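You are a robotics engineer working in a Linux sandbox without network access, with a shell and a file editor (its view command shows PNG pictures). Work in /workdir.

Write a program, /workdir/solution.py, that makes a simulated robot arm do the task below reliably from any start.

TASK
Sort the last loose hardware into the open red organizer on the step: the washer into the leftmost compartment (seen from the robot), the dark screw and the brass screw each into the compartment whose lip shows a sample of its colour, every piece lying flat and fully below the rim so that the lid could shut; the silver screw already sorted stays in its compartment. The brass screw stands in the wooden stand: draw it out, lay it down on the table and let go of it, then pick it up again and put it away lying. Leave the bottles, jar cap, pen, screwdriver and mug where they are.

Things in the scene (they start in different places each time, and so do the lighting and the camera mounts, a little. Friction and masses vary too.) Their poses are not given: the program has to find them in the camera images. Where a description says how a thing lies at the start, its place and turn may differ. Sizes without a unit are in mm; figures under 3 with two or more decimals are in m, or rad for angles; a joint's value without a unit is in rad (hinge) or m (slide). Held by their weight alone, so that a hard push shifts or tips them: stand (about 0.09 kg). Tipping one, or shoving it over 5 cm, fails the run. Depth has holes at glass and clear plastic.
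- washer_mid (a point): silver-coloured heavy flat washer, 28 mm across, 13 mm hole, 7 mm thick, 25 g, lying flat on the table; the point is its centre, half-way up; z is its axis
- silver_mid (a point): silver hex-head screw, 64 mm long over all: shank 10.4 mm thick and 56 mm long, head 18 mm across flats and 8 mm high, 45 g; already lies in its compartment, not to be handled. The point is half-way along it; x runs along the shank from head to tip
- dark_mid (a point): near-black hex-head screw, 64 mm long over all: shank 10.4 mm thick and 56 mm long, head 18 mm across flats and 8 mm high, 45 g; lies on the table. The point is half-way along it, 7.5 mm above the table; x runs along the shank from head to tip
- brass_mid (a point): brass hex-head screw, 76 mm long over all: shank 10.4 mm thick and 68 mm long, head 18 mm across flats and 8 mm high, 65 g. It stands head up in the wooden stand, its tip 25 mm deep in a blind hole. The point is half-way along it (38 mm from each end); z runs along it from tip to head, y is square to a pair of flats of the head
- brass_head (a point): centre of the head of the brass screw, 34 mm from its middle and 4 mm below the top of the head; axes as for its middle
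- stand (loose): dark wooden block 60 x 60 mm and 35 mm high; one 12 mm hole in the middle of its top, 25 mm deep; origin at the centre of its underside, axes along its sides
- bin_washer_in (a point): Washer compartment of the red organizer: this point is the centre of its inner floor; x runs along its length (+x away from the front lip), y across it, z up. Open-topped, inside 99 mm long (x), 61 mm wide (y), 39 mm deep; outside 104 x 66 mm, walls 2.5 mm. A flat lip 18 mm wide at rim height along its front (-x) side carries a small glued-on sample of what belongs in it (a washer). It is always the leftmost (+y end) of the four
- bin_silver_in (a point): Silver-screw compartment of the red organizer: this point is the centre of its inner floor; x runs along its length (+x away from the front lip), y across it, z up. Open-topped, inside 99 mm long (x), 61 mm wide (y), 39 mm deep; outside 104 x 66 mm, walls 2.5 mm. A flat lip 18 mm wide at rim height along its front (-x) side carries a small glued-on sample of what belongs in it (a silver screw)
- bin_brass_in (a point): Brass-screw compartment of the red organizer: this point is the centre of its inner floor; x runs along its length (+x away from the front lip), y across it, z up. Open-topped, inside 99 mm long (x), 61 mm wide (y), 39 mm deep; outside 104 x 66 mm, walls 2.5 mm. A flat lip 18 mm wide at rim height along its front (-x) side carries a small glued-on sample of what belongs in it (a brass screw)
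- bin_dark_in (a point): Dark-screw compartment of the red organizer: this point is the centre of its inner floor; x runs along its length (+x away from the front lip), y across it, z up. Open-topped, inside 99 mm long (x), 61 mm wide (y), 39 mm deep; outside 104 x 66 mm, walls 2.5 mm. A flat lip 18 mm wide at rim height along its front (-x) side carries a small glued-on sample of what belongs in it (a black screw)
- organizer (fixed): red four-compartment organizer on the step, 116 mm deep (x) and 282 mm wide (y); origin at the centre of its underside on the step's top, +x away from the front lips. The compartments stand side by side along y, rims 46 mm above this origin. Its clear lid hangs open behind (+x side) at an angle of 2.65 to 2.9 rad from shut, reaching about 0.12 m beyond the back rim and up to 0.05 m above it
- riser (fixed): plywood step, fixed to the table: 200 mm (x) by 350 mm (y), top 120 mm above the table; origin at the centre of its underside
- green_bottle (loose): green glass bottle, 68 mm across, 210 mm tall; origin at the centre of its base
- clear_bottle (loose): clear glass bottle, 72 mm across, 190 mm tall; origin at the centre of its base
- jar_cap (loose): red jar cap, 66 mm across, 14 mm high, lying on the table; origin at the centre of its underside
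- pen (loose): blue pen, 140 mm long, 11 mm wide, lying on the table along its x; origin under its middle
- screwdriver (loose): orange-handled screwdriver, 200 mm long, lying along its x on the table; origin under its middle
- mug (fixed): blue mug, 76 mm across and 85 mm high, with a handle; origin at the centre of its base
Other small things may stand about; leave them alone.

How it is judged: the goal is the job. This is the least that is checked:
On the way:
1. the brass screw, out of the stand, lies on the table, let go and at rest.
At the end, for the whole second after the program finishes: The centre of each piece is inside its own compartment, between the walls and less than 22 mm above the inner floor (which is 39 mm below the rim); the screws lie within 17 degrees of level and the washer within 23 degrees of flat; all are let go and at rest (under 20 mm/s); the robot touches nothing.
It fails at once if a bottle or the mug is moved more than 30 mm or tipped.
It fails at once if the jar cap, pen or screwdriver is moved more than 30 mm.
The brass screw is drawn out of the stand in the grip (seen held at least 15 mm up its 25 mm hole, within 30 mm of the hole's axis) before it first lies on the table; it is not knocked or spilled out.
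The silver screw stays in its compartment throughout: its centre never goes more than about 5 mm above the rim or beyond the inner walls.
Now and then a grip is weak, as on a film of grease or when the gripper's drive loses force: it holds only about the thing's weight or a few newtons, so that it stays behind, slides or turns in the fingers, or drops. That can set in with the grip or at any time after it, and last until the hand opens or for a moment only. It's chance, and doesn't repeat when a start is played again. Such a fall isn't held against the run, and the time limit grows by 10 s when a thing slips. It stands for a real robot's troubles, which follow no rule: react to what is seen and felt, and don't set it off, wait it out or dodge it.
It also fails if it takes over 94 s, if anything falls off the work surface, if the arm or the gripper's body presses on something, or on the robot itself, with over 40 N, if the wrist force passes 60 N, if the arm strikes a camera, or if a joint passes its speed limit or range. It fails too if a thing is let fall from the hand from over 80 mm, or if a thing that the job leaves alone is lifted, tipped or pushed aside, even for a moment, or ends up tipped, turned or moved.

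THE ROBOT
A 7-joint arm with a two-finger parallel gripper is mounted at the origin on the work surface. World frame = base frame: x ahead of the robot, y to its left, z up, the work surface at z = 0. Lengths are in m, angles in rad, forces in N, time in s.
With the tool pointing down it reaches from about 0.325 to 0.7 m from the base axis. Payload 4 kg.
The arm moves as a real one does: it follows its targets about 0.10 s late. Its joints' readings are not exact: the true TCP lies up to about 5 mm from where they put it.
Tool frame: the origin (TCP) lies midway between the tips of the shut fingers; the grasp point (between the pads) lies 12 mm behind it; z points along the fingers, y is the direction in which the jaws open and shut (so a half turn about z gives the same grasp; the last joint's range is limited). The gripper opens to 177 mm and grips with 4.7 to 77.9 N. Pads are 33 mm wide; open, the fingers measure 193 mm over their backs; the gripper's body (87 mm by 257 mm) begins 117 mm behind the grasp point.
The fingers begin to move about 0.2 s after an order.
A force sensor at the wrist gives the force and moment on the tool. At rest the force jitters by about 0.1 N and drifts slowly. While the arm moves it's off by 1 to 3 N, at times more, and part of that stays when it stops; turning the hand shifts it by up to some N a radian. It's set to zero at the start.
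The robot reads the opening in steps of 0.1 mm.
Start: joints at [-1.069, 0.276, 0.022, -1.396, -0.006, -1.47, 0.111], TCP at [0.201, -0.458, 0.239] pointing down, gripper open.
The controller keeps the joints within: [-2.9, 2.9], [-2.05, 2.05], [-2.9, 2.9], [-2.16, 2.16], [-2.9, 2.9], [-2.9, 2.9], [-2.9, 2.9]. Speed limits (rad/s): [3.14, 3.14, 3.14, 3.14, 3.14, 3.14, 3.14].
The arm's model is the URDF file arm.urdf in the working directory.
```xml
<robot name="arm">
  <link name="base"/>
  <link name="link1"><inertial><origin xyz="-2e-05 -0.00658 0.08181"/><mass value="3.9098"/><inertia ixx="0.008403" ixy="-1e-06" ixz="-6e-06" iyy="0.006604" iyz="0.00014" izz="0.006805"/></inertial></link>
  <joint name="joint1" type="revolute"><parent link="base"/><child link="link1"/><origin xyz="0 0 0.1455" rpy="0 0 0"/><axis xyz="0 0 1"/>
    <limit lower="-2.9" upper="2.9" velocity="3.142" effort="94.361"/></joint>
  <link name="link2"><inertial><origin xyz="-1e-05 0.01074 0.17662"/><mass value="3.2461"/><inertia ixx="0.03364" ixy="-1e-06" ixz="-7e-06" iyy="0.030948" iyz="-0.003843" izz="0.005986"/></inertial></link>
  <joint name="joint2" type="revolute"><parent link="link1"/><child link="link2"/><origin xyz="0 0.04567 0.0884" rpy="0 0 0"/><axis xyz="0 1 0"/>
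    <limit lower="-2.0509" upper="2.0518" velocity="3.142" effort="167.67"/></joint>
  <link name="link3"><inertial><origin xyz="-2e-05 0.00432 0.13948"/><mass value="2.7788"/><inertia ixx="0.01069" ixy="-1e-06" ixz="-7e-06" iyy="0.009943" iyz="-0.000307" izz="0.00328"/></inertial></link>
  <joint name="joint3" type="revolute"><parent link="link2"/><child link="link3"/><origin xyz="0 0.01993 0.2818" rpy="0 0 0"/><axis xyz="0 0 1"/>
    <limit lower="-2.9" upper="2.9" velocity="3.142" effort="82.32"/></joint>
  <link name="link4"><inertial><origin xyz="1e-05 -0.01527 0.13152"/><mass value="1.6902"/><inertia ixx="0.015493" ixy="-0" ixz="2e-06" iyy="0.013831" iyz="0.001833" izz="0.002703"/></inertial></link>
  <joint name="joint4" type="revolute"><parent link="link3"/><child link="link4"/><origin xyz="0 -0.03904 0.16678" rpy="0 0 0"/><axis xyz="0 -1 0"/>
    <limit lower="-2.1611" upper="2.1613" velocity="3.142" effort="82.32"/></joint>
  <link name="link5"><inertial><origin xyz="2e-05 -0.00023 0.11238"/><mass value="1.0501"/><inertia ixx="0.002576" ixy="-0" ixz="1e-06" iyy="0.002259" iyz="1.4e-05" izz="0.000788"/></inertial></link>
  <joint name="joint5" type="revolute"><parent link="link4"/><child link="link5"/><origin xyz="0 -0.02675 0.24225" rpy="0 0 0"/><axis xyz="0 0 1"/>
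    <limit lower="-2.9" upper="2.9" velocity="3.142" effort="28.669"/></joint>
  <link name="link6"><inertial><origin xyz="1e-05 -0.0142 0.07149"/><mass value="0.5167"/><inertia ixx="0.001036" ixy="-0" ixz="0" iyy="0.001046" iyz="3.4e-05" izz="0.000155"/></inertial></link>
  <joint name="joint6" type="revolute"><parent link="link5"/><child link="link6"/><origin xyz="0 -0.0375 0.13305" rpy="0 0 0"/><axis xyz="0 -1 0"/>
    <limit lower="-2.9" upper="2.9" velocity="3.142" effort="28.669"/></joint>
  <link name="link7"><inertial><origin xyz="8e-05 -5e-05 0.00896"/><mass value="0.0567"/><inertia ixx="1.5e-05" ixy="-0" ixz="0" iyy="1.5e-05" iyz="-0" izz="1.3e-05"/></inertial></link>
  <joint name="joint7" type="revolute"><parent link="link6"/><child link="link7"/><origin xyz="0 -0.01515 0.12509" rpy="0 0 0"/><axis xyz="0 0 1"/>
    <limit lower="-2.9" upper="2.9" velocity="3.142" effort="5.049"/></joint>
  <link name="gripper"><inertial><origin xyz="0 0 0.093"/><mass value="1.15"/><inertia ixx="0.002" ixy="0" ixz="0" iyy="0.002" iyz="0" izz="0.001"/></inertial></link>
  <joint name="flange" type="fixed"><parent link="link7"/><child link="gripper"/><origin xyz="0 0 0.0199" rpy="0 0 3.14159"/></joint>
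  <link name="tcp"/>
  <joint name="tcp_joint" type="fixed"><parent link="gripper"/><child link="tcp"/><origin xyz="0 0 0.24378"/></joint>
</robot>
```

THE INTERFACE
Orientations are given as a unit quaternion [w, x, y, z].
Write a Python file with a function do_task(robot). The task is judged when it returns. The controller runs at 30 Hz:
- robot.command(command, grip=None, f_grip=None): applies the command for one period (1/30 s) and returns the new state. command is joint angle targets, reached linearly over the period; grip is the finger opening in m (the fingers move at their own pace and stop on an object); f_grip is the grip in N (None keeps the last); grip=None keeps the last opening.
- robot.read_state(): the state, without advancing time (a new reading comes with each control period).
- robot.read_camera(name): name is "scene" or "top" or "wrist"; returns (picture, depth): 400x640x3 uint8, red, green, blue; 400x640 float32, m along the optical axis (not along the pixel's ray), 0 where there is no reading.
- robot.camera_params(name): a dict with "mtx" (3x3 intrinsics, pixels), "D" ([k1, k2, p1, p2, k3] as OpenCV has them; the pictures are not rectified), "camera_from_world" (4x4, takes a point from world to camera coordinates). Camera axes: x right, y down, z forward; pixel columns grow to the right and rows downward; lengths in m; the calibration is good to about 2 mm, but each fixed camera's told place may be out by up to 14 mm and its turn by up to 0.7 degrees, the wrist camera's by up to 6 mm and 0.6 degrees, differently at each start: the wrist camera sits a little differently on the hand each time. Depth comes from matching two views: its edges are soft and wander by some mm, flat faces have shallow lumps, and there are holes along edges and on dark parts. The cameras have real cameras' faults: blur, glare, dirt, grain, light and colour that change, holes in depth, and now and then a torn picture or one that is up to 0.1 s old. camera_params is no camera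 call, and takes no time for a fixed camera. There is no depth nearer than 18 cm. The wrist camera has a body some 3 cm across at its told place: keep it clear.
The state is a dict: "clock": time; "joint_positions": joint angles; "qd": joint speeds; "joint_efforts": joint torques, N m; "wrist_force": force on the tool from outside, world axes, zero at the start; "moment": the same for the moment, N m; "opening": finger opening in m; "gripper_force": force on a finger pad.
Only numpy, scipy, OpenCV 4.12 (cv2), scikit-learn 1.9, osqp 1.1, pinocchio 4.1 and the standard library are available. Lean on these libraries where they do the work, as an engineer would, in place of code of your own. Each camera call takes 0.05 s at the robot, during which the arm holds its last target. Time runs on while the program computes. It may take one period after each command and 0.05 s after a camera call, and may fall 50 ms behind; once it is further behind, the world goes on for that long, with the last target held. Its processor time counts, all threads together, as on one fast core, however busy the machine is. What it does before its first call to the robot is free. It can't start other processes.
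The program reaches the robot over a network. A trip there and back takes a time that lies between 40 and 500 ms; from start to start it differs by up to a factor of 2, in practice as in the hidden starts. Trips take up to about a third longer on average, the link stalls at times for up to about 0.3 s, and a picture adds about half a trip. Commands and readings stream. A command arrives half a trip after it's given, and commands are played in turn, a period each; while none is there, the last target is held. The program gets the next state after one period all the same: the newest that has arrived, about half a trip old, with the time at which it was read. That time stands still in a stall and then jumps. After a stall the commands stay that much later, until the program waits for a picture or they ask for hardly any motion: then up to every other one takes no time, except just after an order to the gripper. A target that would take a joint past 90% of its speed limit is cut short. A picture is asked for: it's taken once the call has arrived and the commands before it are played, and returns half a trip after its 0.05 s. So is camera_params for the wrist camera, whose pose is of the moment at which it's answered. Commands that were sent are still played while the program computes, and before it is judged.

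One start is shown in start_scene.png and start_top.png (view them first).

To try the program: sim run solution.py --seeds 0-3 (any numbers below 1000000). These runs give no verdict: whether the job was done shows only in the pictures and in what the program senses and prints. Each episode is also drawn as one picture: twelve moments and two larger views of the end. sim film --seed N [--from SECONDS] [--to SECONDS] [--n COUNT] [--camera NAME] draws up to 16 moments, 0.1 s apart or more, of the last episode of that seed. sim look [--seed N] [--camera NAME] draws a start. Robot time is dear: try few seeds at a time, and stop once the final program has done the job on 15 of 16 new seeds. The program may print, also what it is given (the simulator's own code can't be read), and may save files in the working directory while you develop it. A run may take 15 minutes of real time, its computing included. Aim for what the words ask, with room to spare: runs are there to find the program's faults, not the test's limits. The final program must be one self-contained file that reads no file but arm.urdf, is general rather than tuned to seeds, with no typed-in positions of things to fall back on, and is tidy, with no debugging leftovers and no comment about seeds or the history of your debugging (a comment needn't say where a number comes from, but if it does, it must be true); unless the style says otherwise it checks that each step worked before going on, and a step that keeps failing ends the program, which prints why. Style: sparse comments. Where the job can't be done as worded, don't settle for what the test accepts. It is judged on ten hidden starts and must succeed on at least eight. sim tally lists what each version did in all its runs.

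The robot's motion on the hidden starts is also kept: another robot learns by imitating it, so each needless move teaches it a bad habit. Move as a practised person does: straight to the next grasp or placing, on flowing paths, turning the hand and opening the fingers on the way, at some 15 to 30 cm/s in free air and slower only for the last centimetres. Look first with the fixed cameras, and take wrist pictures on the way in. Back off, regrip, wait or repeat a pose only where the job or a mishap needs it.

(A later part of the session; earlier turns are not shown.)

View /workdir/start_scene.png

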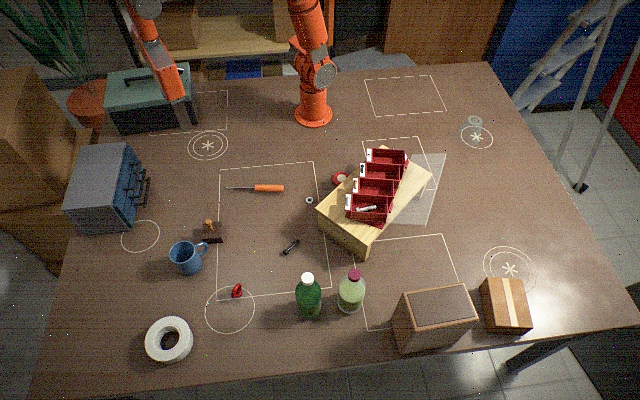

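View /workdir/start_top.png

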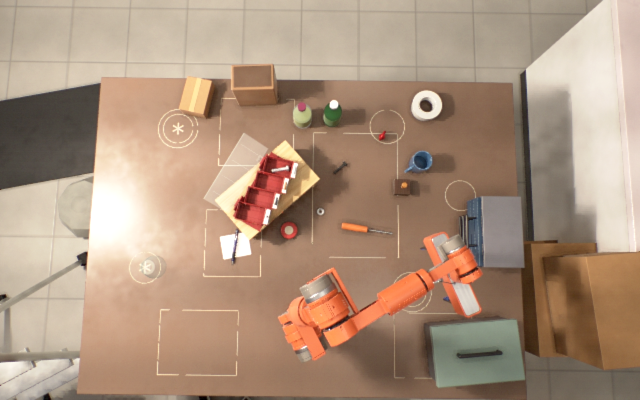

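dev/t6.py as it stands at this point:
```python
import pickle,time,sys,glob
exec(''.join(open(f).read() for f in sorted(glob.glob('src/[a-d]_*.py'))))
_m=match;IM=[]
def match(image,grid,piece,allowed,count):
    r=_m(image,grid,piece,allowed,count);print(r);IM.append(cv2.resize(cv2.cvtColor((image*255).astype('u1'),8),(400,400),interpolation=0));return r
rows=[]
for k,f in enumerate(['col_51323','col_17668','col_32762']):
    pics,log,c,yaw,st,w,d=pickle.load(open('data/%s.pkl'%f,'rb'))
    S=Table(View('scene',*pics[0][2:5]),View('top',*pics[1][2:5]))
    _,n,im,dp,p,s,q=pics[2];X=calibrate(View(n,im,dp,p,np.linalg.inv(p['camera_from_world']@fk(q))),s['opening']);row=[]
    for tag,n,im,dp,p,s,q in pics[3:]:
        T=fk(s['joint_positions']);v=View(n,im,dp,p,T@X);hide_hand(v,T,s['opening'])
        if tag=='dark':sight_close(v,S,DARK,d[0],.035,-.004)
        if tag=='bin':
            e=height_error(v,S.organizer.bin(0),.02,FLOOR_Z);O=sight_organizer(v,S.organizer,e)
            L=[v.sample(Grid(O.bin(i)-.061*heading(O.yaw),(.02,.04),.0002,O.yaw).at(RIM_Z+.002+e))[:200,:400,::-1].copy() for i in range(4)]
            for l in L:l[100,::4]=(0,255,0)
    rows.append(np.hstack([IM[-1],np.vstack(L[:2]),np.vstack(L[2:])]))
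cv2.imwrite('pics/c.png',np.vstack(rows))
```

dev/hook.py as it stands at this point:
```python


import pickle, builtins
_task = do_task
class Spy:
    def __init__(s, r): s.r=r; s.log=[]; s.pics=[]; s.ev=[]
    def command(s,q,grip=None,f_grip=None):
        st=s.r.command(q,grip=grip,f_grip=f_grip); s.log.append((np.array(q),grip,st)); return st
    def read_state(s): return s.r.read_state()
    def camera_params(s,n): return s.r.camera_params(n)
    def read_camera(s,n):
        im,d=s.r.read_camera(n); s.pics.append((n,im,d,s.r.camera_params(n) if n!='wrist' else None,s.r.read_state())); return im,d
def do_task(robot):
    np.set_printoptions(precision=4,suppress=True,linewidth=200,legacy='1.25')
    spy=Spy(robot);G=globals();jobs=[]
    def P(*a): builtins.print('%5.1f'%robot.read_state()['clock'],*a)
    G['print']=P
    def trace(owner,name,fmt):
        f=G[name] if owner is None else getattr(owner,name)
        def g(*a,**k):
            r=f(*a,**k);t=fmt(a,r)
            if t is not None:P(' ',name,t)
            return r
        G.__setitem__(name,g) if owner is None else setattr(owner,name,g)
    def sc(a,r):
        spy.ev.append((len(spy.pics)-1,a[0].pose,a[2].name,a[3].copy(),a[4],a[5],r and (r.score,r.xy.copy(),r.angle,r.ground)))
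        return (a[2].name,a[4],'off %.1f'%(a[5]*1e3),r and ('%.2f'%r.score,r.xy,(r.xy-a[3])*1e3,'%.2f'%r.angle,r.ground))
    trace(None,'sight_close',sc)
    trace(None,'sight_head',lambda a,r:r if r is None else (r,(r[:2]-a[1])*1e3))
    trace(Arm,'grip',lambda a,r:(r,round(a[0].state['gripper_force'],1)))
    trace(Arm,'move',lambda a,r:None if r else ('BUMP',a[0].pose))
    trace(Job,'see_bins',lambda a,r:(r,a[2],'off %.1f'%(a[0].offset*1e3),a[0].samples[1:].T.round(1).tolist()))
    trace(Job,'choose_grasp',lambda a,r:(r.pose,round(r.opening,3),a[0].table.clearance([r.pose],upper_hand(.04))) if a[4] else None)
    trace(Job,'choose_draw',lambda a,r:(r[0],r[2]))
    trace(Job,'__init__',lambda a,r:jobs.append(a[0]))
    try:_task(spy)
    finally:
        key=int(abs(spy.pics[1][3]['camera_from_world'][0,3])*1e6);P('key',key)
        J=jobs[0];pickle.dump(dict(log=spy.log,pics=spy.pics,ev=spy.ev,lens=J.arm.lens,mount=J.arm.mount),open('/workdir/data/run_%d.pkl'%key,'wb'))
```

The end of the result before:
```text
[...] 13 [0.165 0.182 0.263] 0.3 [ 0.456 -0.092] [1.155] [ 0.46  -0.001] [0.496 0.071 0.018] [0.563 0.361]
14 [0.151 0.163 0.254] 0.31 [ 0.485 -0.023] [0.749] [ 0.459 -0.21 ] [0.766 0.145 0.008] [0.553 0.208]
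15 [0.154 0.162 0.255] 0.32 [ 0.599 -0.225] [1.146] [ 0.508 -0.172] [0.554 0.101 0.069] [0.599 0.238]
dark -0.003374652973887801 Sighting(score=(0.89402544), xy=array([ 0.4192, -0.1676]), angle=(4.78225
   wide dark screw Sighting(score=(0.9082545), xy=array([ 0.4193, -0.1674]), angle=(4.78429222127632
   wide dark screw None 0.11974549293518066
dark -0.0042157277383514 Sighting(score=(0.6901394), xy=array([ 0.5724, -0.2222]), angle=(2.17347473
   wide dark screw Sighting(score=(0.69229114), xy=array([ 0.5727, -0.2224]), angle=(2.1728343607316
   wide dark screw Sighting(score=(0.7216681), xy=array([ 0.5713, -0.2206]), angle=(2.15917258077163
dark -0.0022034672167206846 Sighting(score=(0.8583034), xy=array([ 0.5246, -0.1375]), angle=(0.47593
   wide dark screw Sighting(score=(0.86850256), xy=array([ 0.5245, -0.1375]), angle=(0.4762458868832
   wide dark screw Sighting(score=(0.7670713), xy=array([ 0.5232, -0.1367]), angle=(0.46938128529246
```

```bash
cd /workdir; sim run dev/dbg.py --seeds 0-1
```

```text
seed 0: ran (46.4 s, 1.16 s of it while the program computed)
  peaks (forces smoothed over 0.04 s; joint_speed as a share of its limit): {'wrist_N': 31.11, 'joint_speed': 0.37}
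  printed:
      3.7   sight_close ('washer', 0.04, 'off -3.8', ('0.60', array([ 0.509, -0.13 ]), array([-7.,  7.]), '0.00', 0.0))
      3.7   choose_grasp (array([ 0.509 , -0.13  ,  0.002 ,  0.1554,  0.    ]), 0.046, array([0.04], dtype=float32))
      5.4   grip (0.02664, 25.0)
      8.6   see_bins (True, 0, 'off -4.9', [[0.0, 0.0, 0.0], [0.0, 0.0, 0.0]])
     10.3   sight_close ('washer', 0.025, 'off -4.9', ('0.99', array([0.4958, 0.2896]), array([ 0.5143, -1.0258]), '0.00', 0.127))
     10.3 The washer lies in its compartment.
     14.0   sight_close ('dark screw', 0.04, 'off -3.2', ('0.92', array([ 0.4204, -0.1678]), array([-8.7358,  3.3754]), '4.77', 0.0))
     14.0   choose_grasp (array([ 0.4202, -0.1648,  0.002 ,  1.6284,  0.    ]), 0.028, array([0.0391], dtype=float32))
     15.7   grip (0.009879, 25.0)
     18.7   see_bins (True, 1, 'off -5.4', [[0.0, 0.0, 0.0], [0.0, 0.0, 0.0]])
     20.7   move ('BUMP', array([0.5501, 0.254 , 0.1333, 1.2301, 0.    ]))
     22.5   sight_close ('dark screw', 0.025, 'off -5.4', None)
     22.5 The dark screw: it is not seen lying in its compartment.
     23.3   move ('BUMP', array([0.5501, 0.254 , 0.1364, 1.2301, 0.    ]))
     23.3 The dark screw: the hand met something on its way.
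     24.7   sight_close ('dark screw', 0.06, 'off -5.4', None)
     24.8   sight_close ('dark screw', 0.26, 'off -5.4', ('0.31', array([0.559 , 0.2538]), array([ 8.9173, -0.1387]), '4.41', 0.127))
     24.8 The dark screw lies in its compartment.
     24.8   choose_draw (array([ 0.5316, -0.2937,  0.0704,  0.4447, -0.74  ]), array([ 0.4778, -0.1713,  0.013 ,  0.8447,  0.74  ]))
     28.0   sight_head (array([ 0.5343, -0.2945,  0.0777]), array([ 1.3261, -1.5148]))
     29.7   grip (0.017538, 25.0)
     36.2   sight_close ('brass screw', 0.04, 'off -3.4', ('0.67', array([ 0.4672, -0.1917]), array([ 4.2066, -3.7485]), '3.97', 0.0))
     36.2   choose_grasp (array([ 0.4706, -0.1881,  0.002 ,  0.8262,  0.    ]), 0.028, array([0.04], dtype=float32))
     37.9   grip (0.009879, 25.0)
     40.9   see_bins (True, 2, 'off -5.1', [[-1.0, 0.0, 0.0], [-1.0, 0.0, 0.0]])
     42.2   see_bins (True, 3, 'off -4.7', [[-2.0, -0.6, 0.0], [-2.0, -0.9, 0.0]])
     43.8   sight_close ('brass screw', 0.025, 'off -4.7', ('0.77', array([0.6547, 0.1712]), array([-0.2562, -0.882 ]), '4.36', 0.127))
     43.8 The brass screw lies in its compartment.
     45.0 key 51323
seed 1: ran (50.58 s, 2.04 s of it while the program computed)
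  peaks (forces smoothed over 0.04 s; joint_speed as a share of its limit): {'wrist_N': 4.77, 'joint_speed': 0.39}
  printed:
      4.0   sight_close ('washer', 0.04, 'off -3.5', ('0.97', array([ 0.4965, -0.0187]), array([-2.,  1.]), '0.00', 0.0))
      4.0   choose_grasp (array([ 0.4965, -0.0187,  0.002 ,  0.4172,  0.    ]), 0.046, array([0.0274], dtype=float32))
      5.6   grip (0.026196, 25.0)
      8.6   see_bins (True, 0, 'off -4.1', [[0.0, 0.0, 0.0], [0.0, 0.0, 0.0]])
     10.2   sight_close ('washer', 0.025, 'off -4.1', ('0.99', array([0.3853, 0.3464]), array([ 0.0358, -0.4982]), '0.00', 0.127))
     10.2 The washer lies in its compartment.
     14.0   sight_close ('dark screw', 0.04, 'off -4.4', ('0.65', array([ 0.5728, -0.2179]), array([0.5548, 4.3762]), '2.18', 0.0))
     14.0   choose_grasp (array([ 0.5745, -0.2204,  0.002 , -0.9609,  0.    ]), 0.028, array([0.04], dtype=float32))
     15.7   grip (0.009879, 25.0)
     19.4   see_bins (True, 1, 'off -4.5', [[-0.2, -0.4, 0.0], [-1.0, -1.0, 0.0]])
     21.1   sight_close ('dark screw', 0.025, 'off -4.5', None)
     21.1 The dark screw: it is not seen lying in its compartment.
     22.3   sight_close ('dark screw', 0.06, 'off -4.5', None)
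     22.4   sight_close ('dark screw', 0.26, 'off -4.5', None)
     25.4   sight_close ('dark screw', 0.04, 'off -3.1', None)
     25.5   sight_close ('dark screw', 0.04, 'off -3.0', None)
     25.5 The dark screw: it is not where it was expected.
     26.0   sight_close ('dark screw', 0.06, 'off -3.0', None)
     26.1   sight_close ('dark screw', 0.26, 'off -3.0', None)
     28.8   sight_close ('dark screw', 0.06, 'off -3.0', ('0.40', array([0.4463, 0.3198]), array([-26.0056,  20.8654]), '4.51', 0.127))
     28.8 The dark screw lies in its compartment.
     28.8   choose_draw (array([ 0.4681, -0.2574,  0.0704,  1.5202,  0.74  ]), array([ 0.4919, -0.0663,  0.013 ,  1.5202, -0.74  ]))
     31.5   sight_head (array([ 0.4665, -0.2602,  0.0805]), array([-1.4937, -1.1643]))
     33.0   grip (0.017538, 25.0)
     39.3   sight_close ('brass screw', 0.04, 'off -3.5', ('0.86', array([ 0.4863, -0.0435]), array([-6.7061,  0.5237]), '1.48', 0.0))
     39.3   choose_grasp (array([ 0.4866, -0.0405,  0.0069,  1.4791, -0.3   ]), 0.028, array([0.04], dtype=float32))
     40.7   move ('BUMP', array([ 0.4876, -0.0419,  0.0774,  1.4861, -0.2491]))
     40.7 The brass screw: the fingers landed on something.
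     41.9   sight_close ('brass screw', 0.06, 'off -3.5', ('0.77', array([ 0.4859, -0.045 ]), array([-1.7351, -3.0275]), '1.47', 0.0))
     42.1   sight_close ('brass screw', 0.04, 'off -3.4', ('0.77', array([ 0.4858, -0.046 ]), array([-0.1178, -1.0601]), '1.46', 0.0))
     42.1   choose_grasp (array([ 0.4852, -0.051 ,  0.002 ,  1.4624,  0.    ]), 0.028, array([0.04], dtype=float32))
     43.8   grip (0.009879, 25.0)
     46.6   see_bins (True, 3, 'off -4.7', [[0.7, -0.4, 0.0], [-2.0, -2.0, 0.0]])
     48.2   sight_close ('brass screw', 0.025, 'off -4.7', ('0.65', array([0.5588, 0.247 ]), array([-0.6048, -2.6442]), '1.36', 0.127))
     48.2 The brass screw lies in its compartment.
     49.2 key 17668
seed 0 drawn, picture: /workdir/pics/film_23_0.png
seed 1 drawn, picture: /workdir/pics/film_23_1.png
2 run
```

View /workdir/pics/film_23_1.png

```bash
cd /workdir; cat > dev/show.py <<'E'
import pickle,sys,glob
exec(open('solution.py').read())
R=pickle.load(open('data/run_%s.pkl'%sys.argv[1],'rb'));t=[]
lo,hi=(float(sys.argv[2]),float(sys.argv[3])) if len(sys.argv)>2 else (0,999)
for k,(n,im,d,p,s) in enumerate(R['pics']):
    if not lo<=s['clock']<=hi or k<3:continue
    o=im[...,::-1].copy()
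    for e in R['ev']:
        if e[0]==k and e[6]:
            v=View(n,im,d,R['lens'],e[1]);pc={x.name:x for x in(WASHER,DARK,BRASS)}[e[2]];_,xy,a,gr=e[6]
            g=Grid(xy,.05,.0003,a);m=abs(pc.distance(*np.moveaxis((g.xy-xy)@rot2(a),-1,0)))<.00015
            for u in v.project(g.at(.007+gr+e[5])[m][::6]):
                if 0<=u[0]<639 and 0<=u[1]<399:o[int(u[1]+.5),int(u[0]+.5)]=(0,255,0)
    cv2.putText(o,'%d %.1f'%(k,s['clock']),(5,390),0,.7,(255,255,255),2);t.append(o)
t=t[:15]
while len(t)%3:t.append(0*t[0])
cv2.imwrite('pics/c.png',np.vstack([np.hstack(t[i:i+3]) for i in range(0,len(t),3)]))
E
python dev/show.py 17668 18 50
python - <<'E'
import pickle,numpy as np
np.set_printoptions(precision=1,suppress=True,linewidth=200)
for k in(17668,51323):
    L=pickle.load(open('/workdir/data/run_%d.pkl'%k,'rb'))['log']
    F=np.array([s['wrist_force'] for *_,s in L]);T=[s['clock'] for *_,s in L]
    for i in range(16,len(F)):
        d=F[i]-np.median(F[i-15:i-2],0)
        if np.linalg.norm(d)>5:print(k,round(T[i],2),d,F[i])
E
```

View /workdir/pics/c.png

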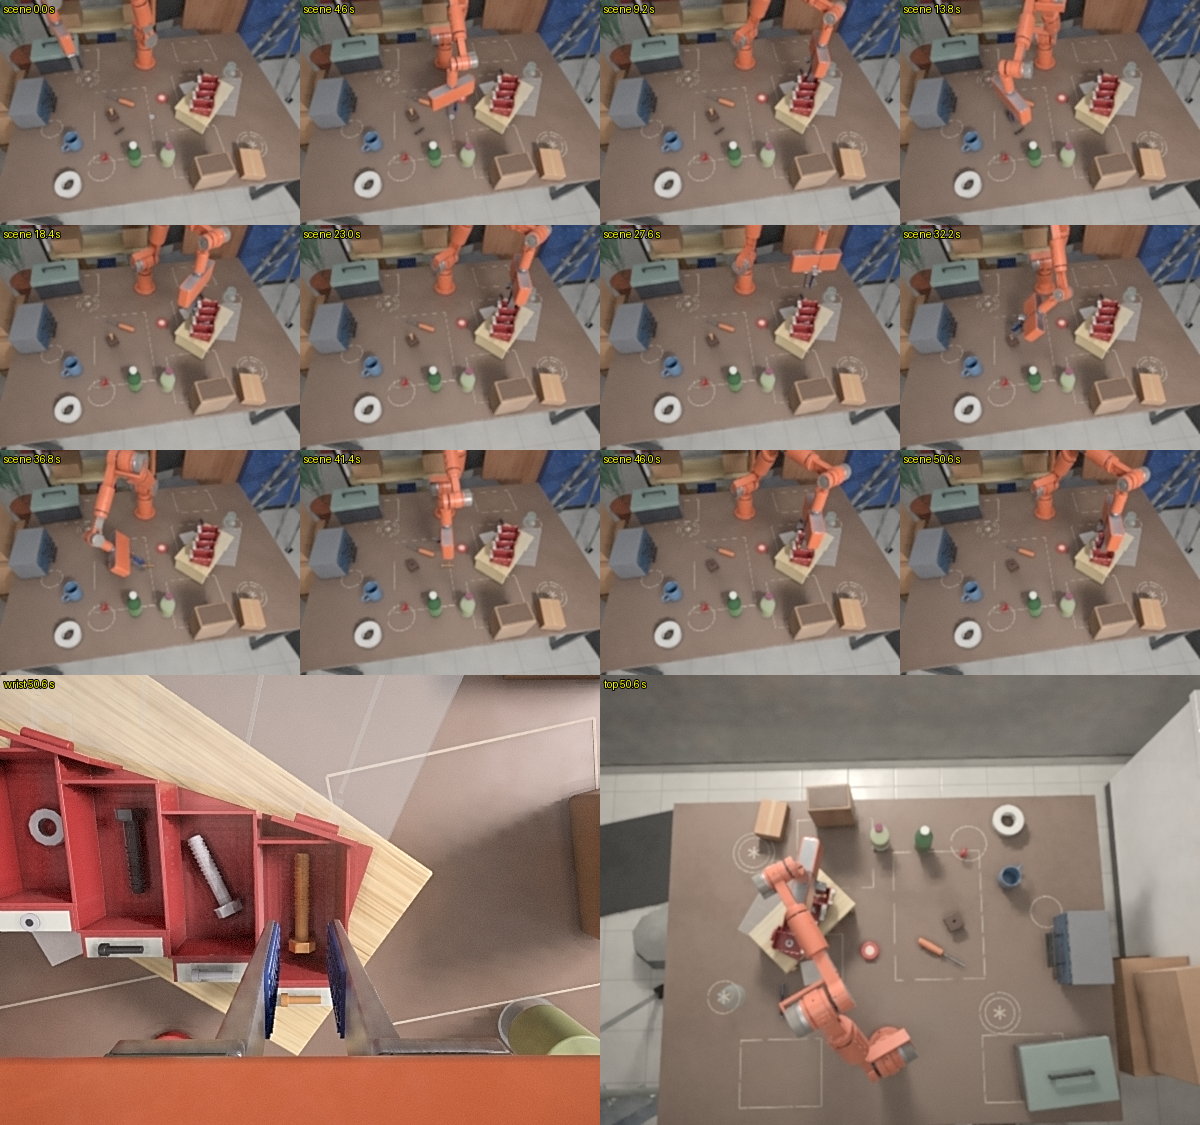

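```text
17668 6.69 [-1.7 -4.9  1.8] [-1.2 -3.9  0.9]
17668 6.92 [-3.1  3.9 -0.3] [-2.6  3.6 -0.8]
17668 13.51 [ 2.9 -4.8 -1.6] [ 3.  -3.1 -1.3]
17668 24.34 [ 1.4 -4.9  0.2] [ 1.  -3.7  0.2]
17668 40.02 [-3.  -8.4 -2.6] [-3.1 -7.3 -1.8]
17668 40.27 [ 0.8  0.4 -6.8] [-0.3  1.4 -6.1]
17668 40.3 [ 0.9 -4.6 -2. ] [-0.3 -3.7 -2.1]
51323 13.18 [1.2 4.9 0.5] [ 0.7  3.2 -0.2]
51323 19.52 [0.4 0.4 7.4] [-0.8 -0.5  6.1]
51323 19.56 [-1.6  0.4 14.9] [-2.9 -0.5 13.4]
51323 19.6 [-3.8  0.8 23.8] [-5.1 -0.  22.3]
51323 19.63 [-5.8  0.7 28.7] [-6.9 -0.2 27.2]
51323 19.67 [-6.1  0.6 32.4] [-7.2 -0.1 30.9]
51323 19.71 [-5.3  0.2 33.5] [-6.6 -0.4 32. ]
51323 19.73 [-4.4  0.7 32.3] [-5.7  0.1 30.8]
51323 19.77 [-3.8  0.  26. ] [-5.  -0.5 24.6]
51323 19.81 [-1.4  0.4 15.7] [-2.7 -0.1 17.6]
51323 19.84 [-1.3  0.4  8.8] [-2.5  0.1 14.9]
51323 21.03 [-5.9  2.3 -0.3] [-7.4  3.1 13.4]
51323 21.07 [-8.5  1.7  4.9] [-10.1   2.4  18.5]
51323 21.09 [-8.8  3.2  7. ] [-10.3   4.   20.7]
51323 21.13 [-10.2   3.7  11.7] [-11.8   4.5  25.4]
51323 21.17 [-10.2   3.4  12. ] [-11.8   4.3  25.7]
51323 21.2 [-10.3   3.3  12.2] [-11.9   4.2  25.9]
51323 21.23 [-10.1   3.4  12.1] [-11.7   4.2  25.8]
51323 21.27 [-9.8  3.5 12.2] [-11.8   4.3  25.9]
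51323 21.3 [-9.   2.9 12. ] [-11.9   4.4  25.7]
51323 21.33 [-4.3  1.8 12. ] [-11.7   4.3  25.8]
51323 21.36 [-1.8  1.2  7.3] [-11.8   4.3  25.9]
51323 21.38 [-1.5  0.3  5.1] [-11.9   4.3  25.8]
51323 22.75 [ 2.2  0.5 -7.2] [-9.6  4.8 18.7]
51323 22.77 [  3.5   0.3 -11. ] [-8.3  4.6 14.9]
51323 22.82 [  6.2   1.  -18.7] [-5.5  5.2  7.1]
51323 22.84 [  9.7  -2.2 -24.1] [-2.1  2.1  1.7]
51323 22.88 [ 11.4  -4.5 -27.4] [-0.4 -0.2 -1.6]
51323 22.91 [ 10.9  -4.7 -26.2] [-0.9 -0.4 -0.4]
51323 22.94 [ 10.2  -4.2 -24.7] [-1.5  0.1  1. ]
51323 22.98 [ 10.5  -5.2 -24.4] [-1.1 -0.9  0.6]
51323 23.01 [  9.6  -4.3 -22.1] [-1.3 -0.   1. ]
51323 23.05 [  8.1  -4.9 -18.3] [-1.4 -0.6  0.4]
51323 23.08 [  7.3  -4.7 -15.2] [-1.  -0.4 -0.4]
51323 23.11 [ 4.7 -4.4 -7.8] [-0.9 -0.2 -0.7]
51323 25.98 [-1.5 -6.8  0.6] [-2.4 -7.6 -0.2]
51323 26.11 [3.3 9.  1.1] [2.4 9.  0.3]
51323 38.99 [1.9 7.9 1.4] [1.2 6.9 0.4]
51323 39.12 [-3.8 -3.9 -0.9] [-4.5 -5.  -1.8]
51323 39.15 [ 0.4  5.  -1.4] [-0.4  3.9 -2.4]
```

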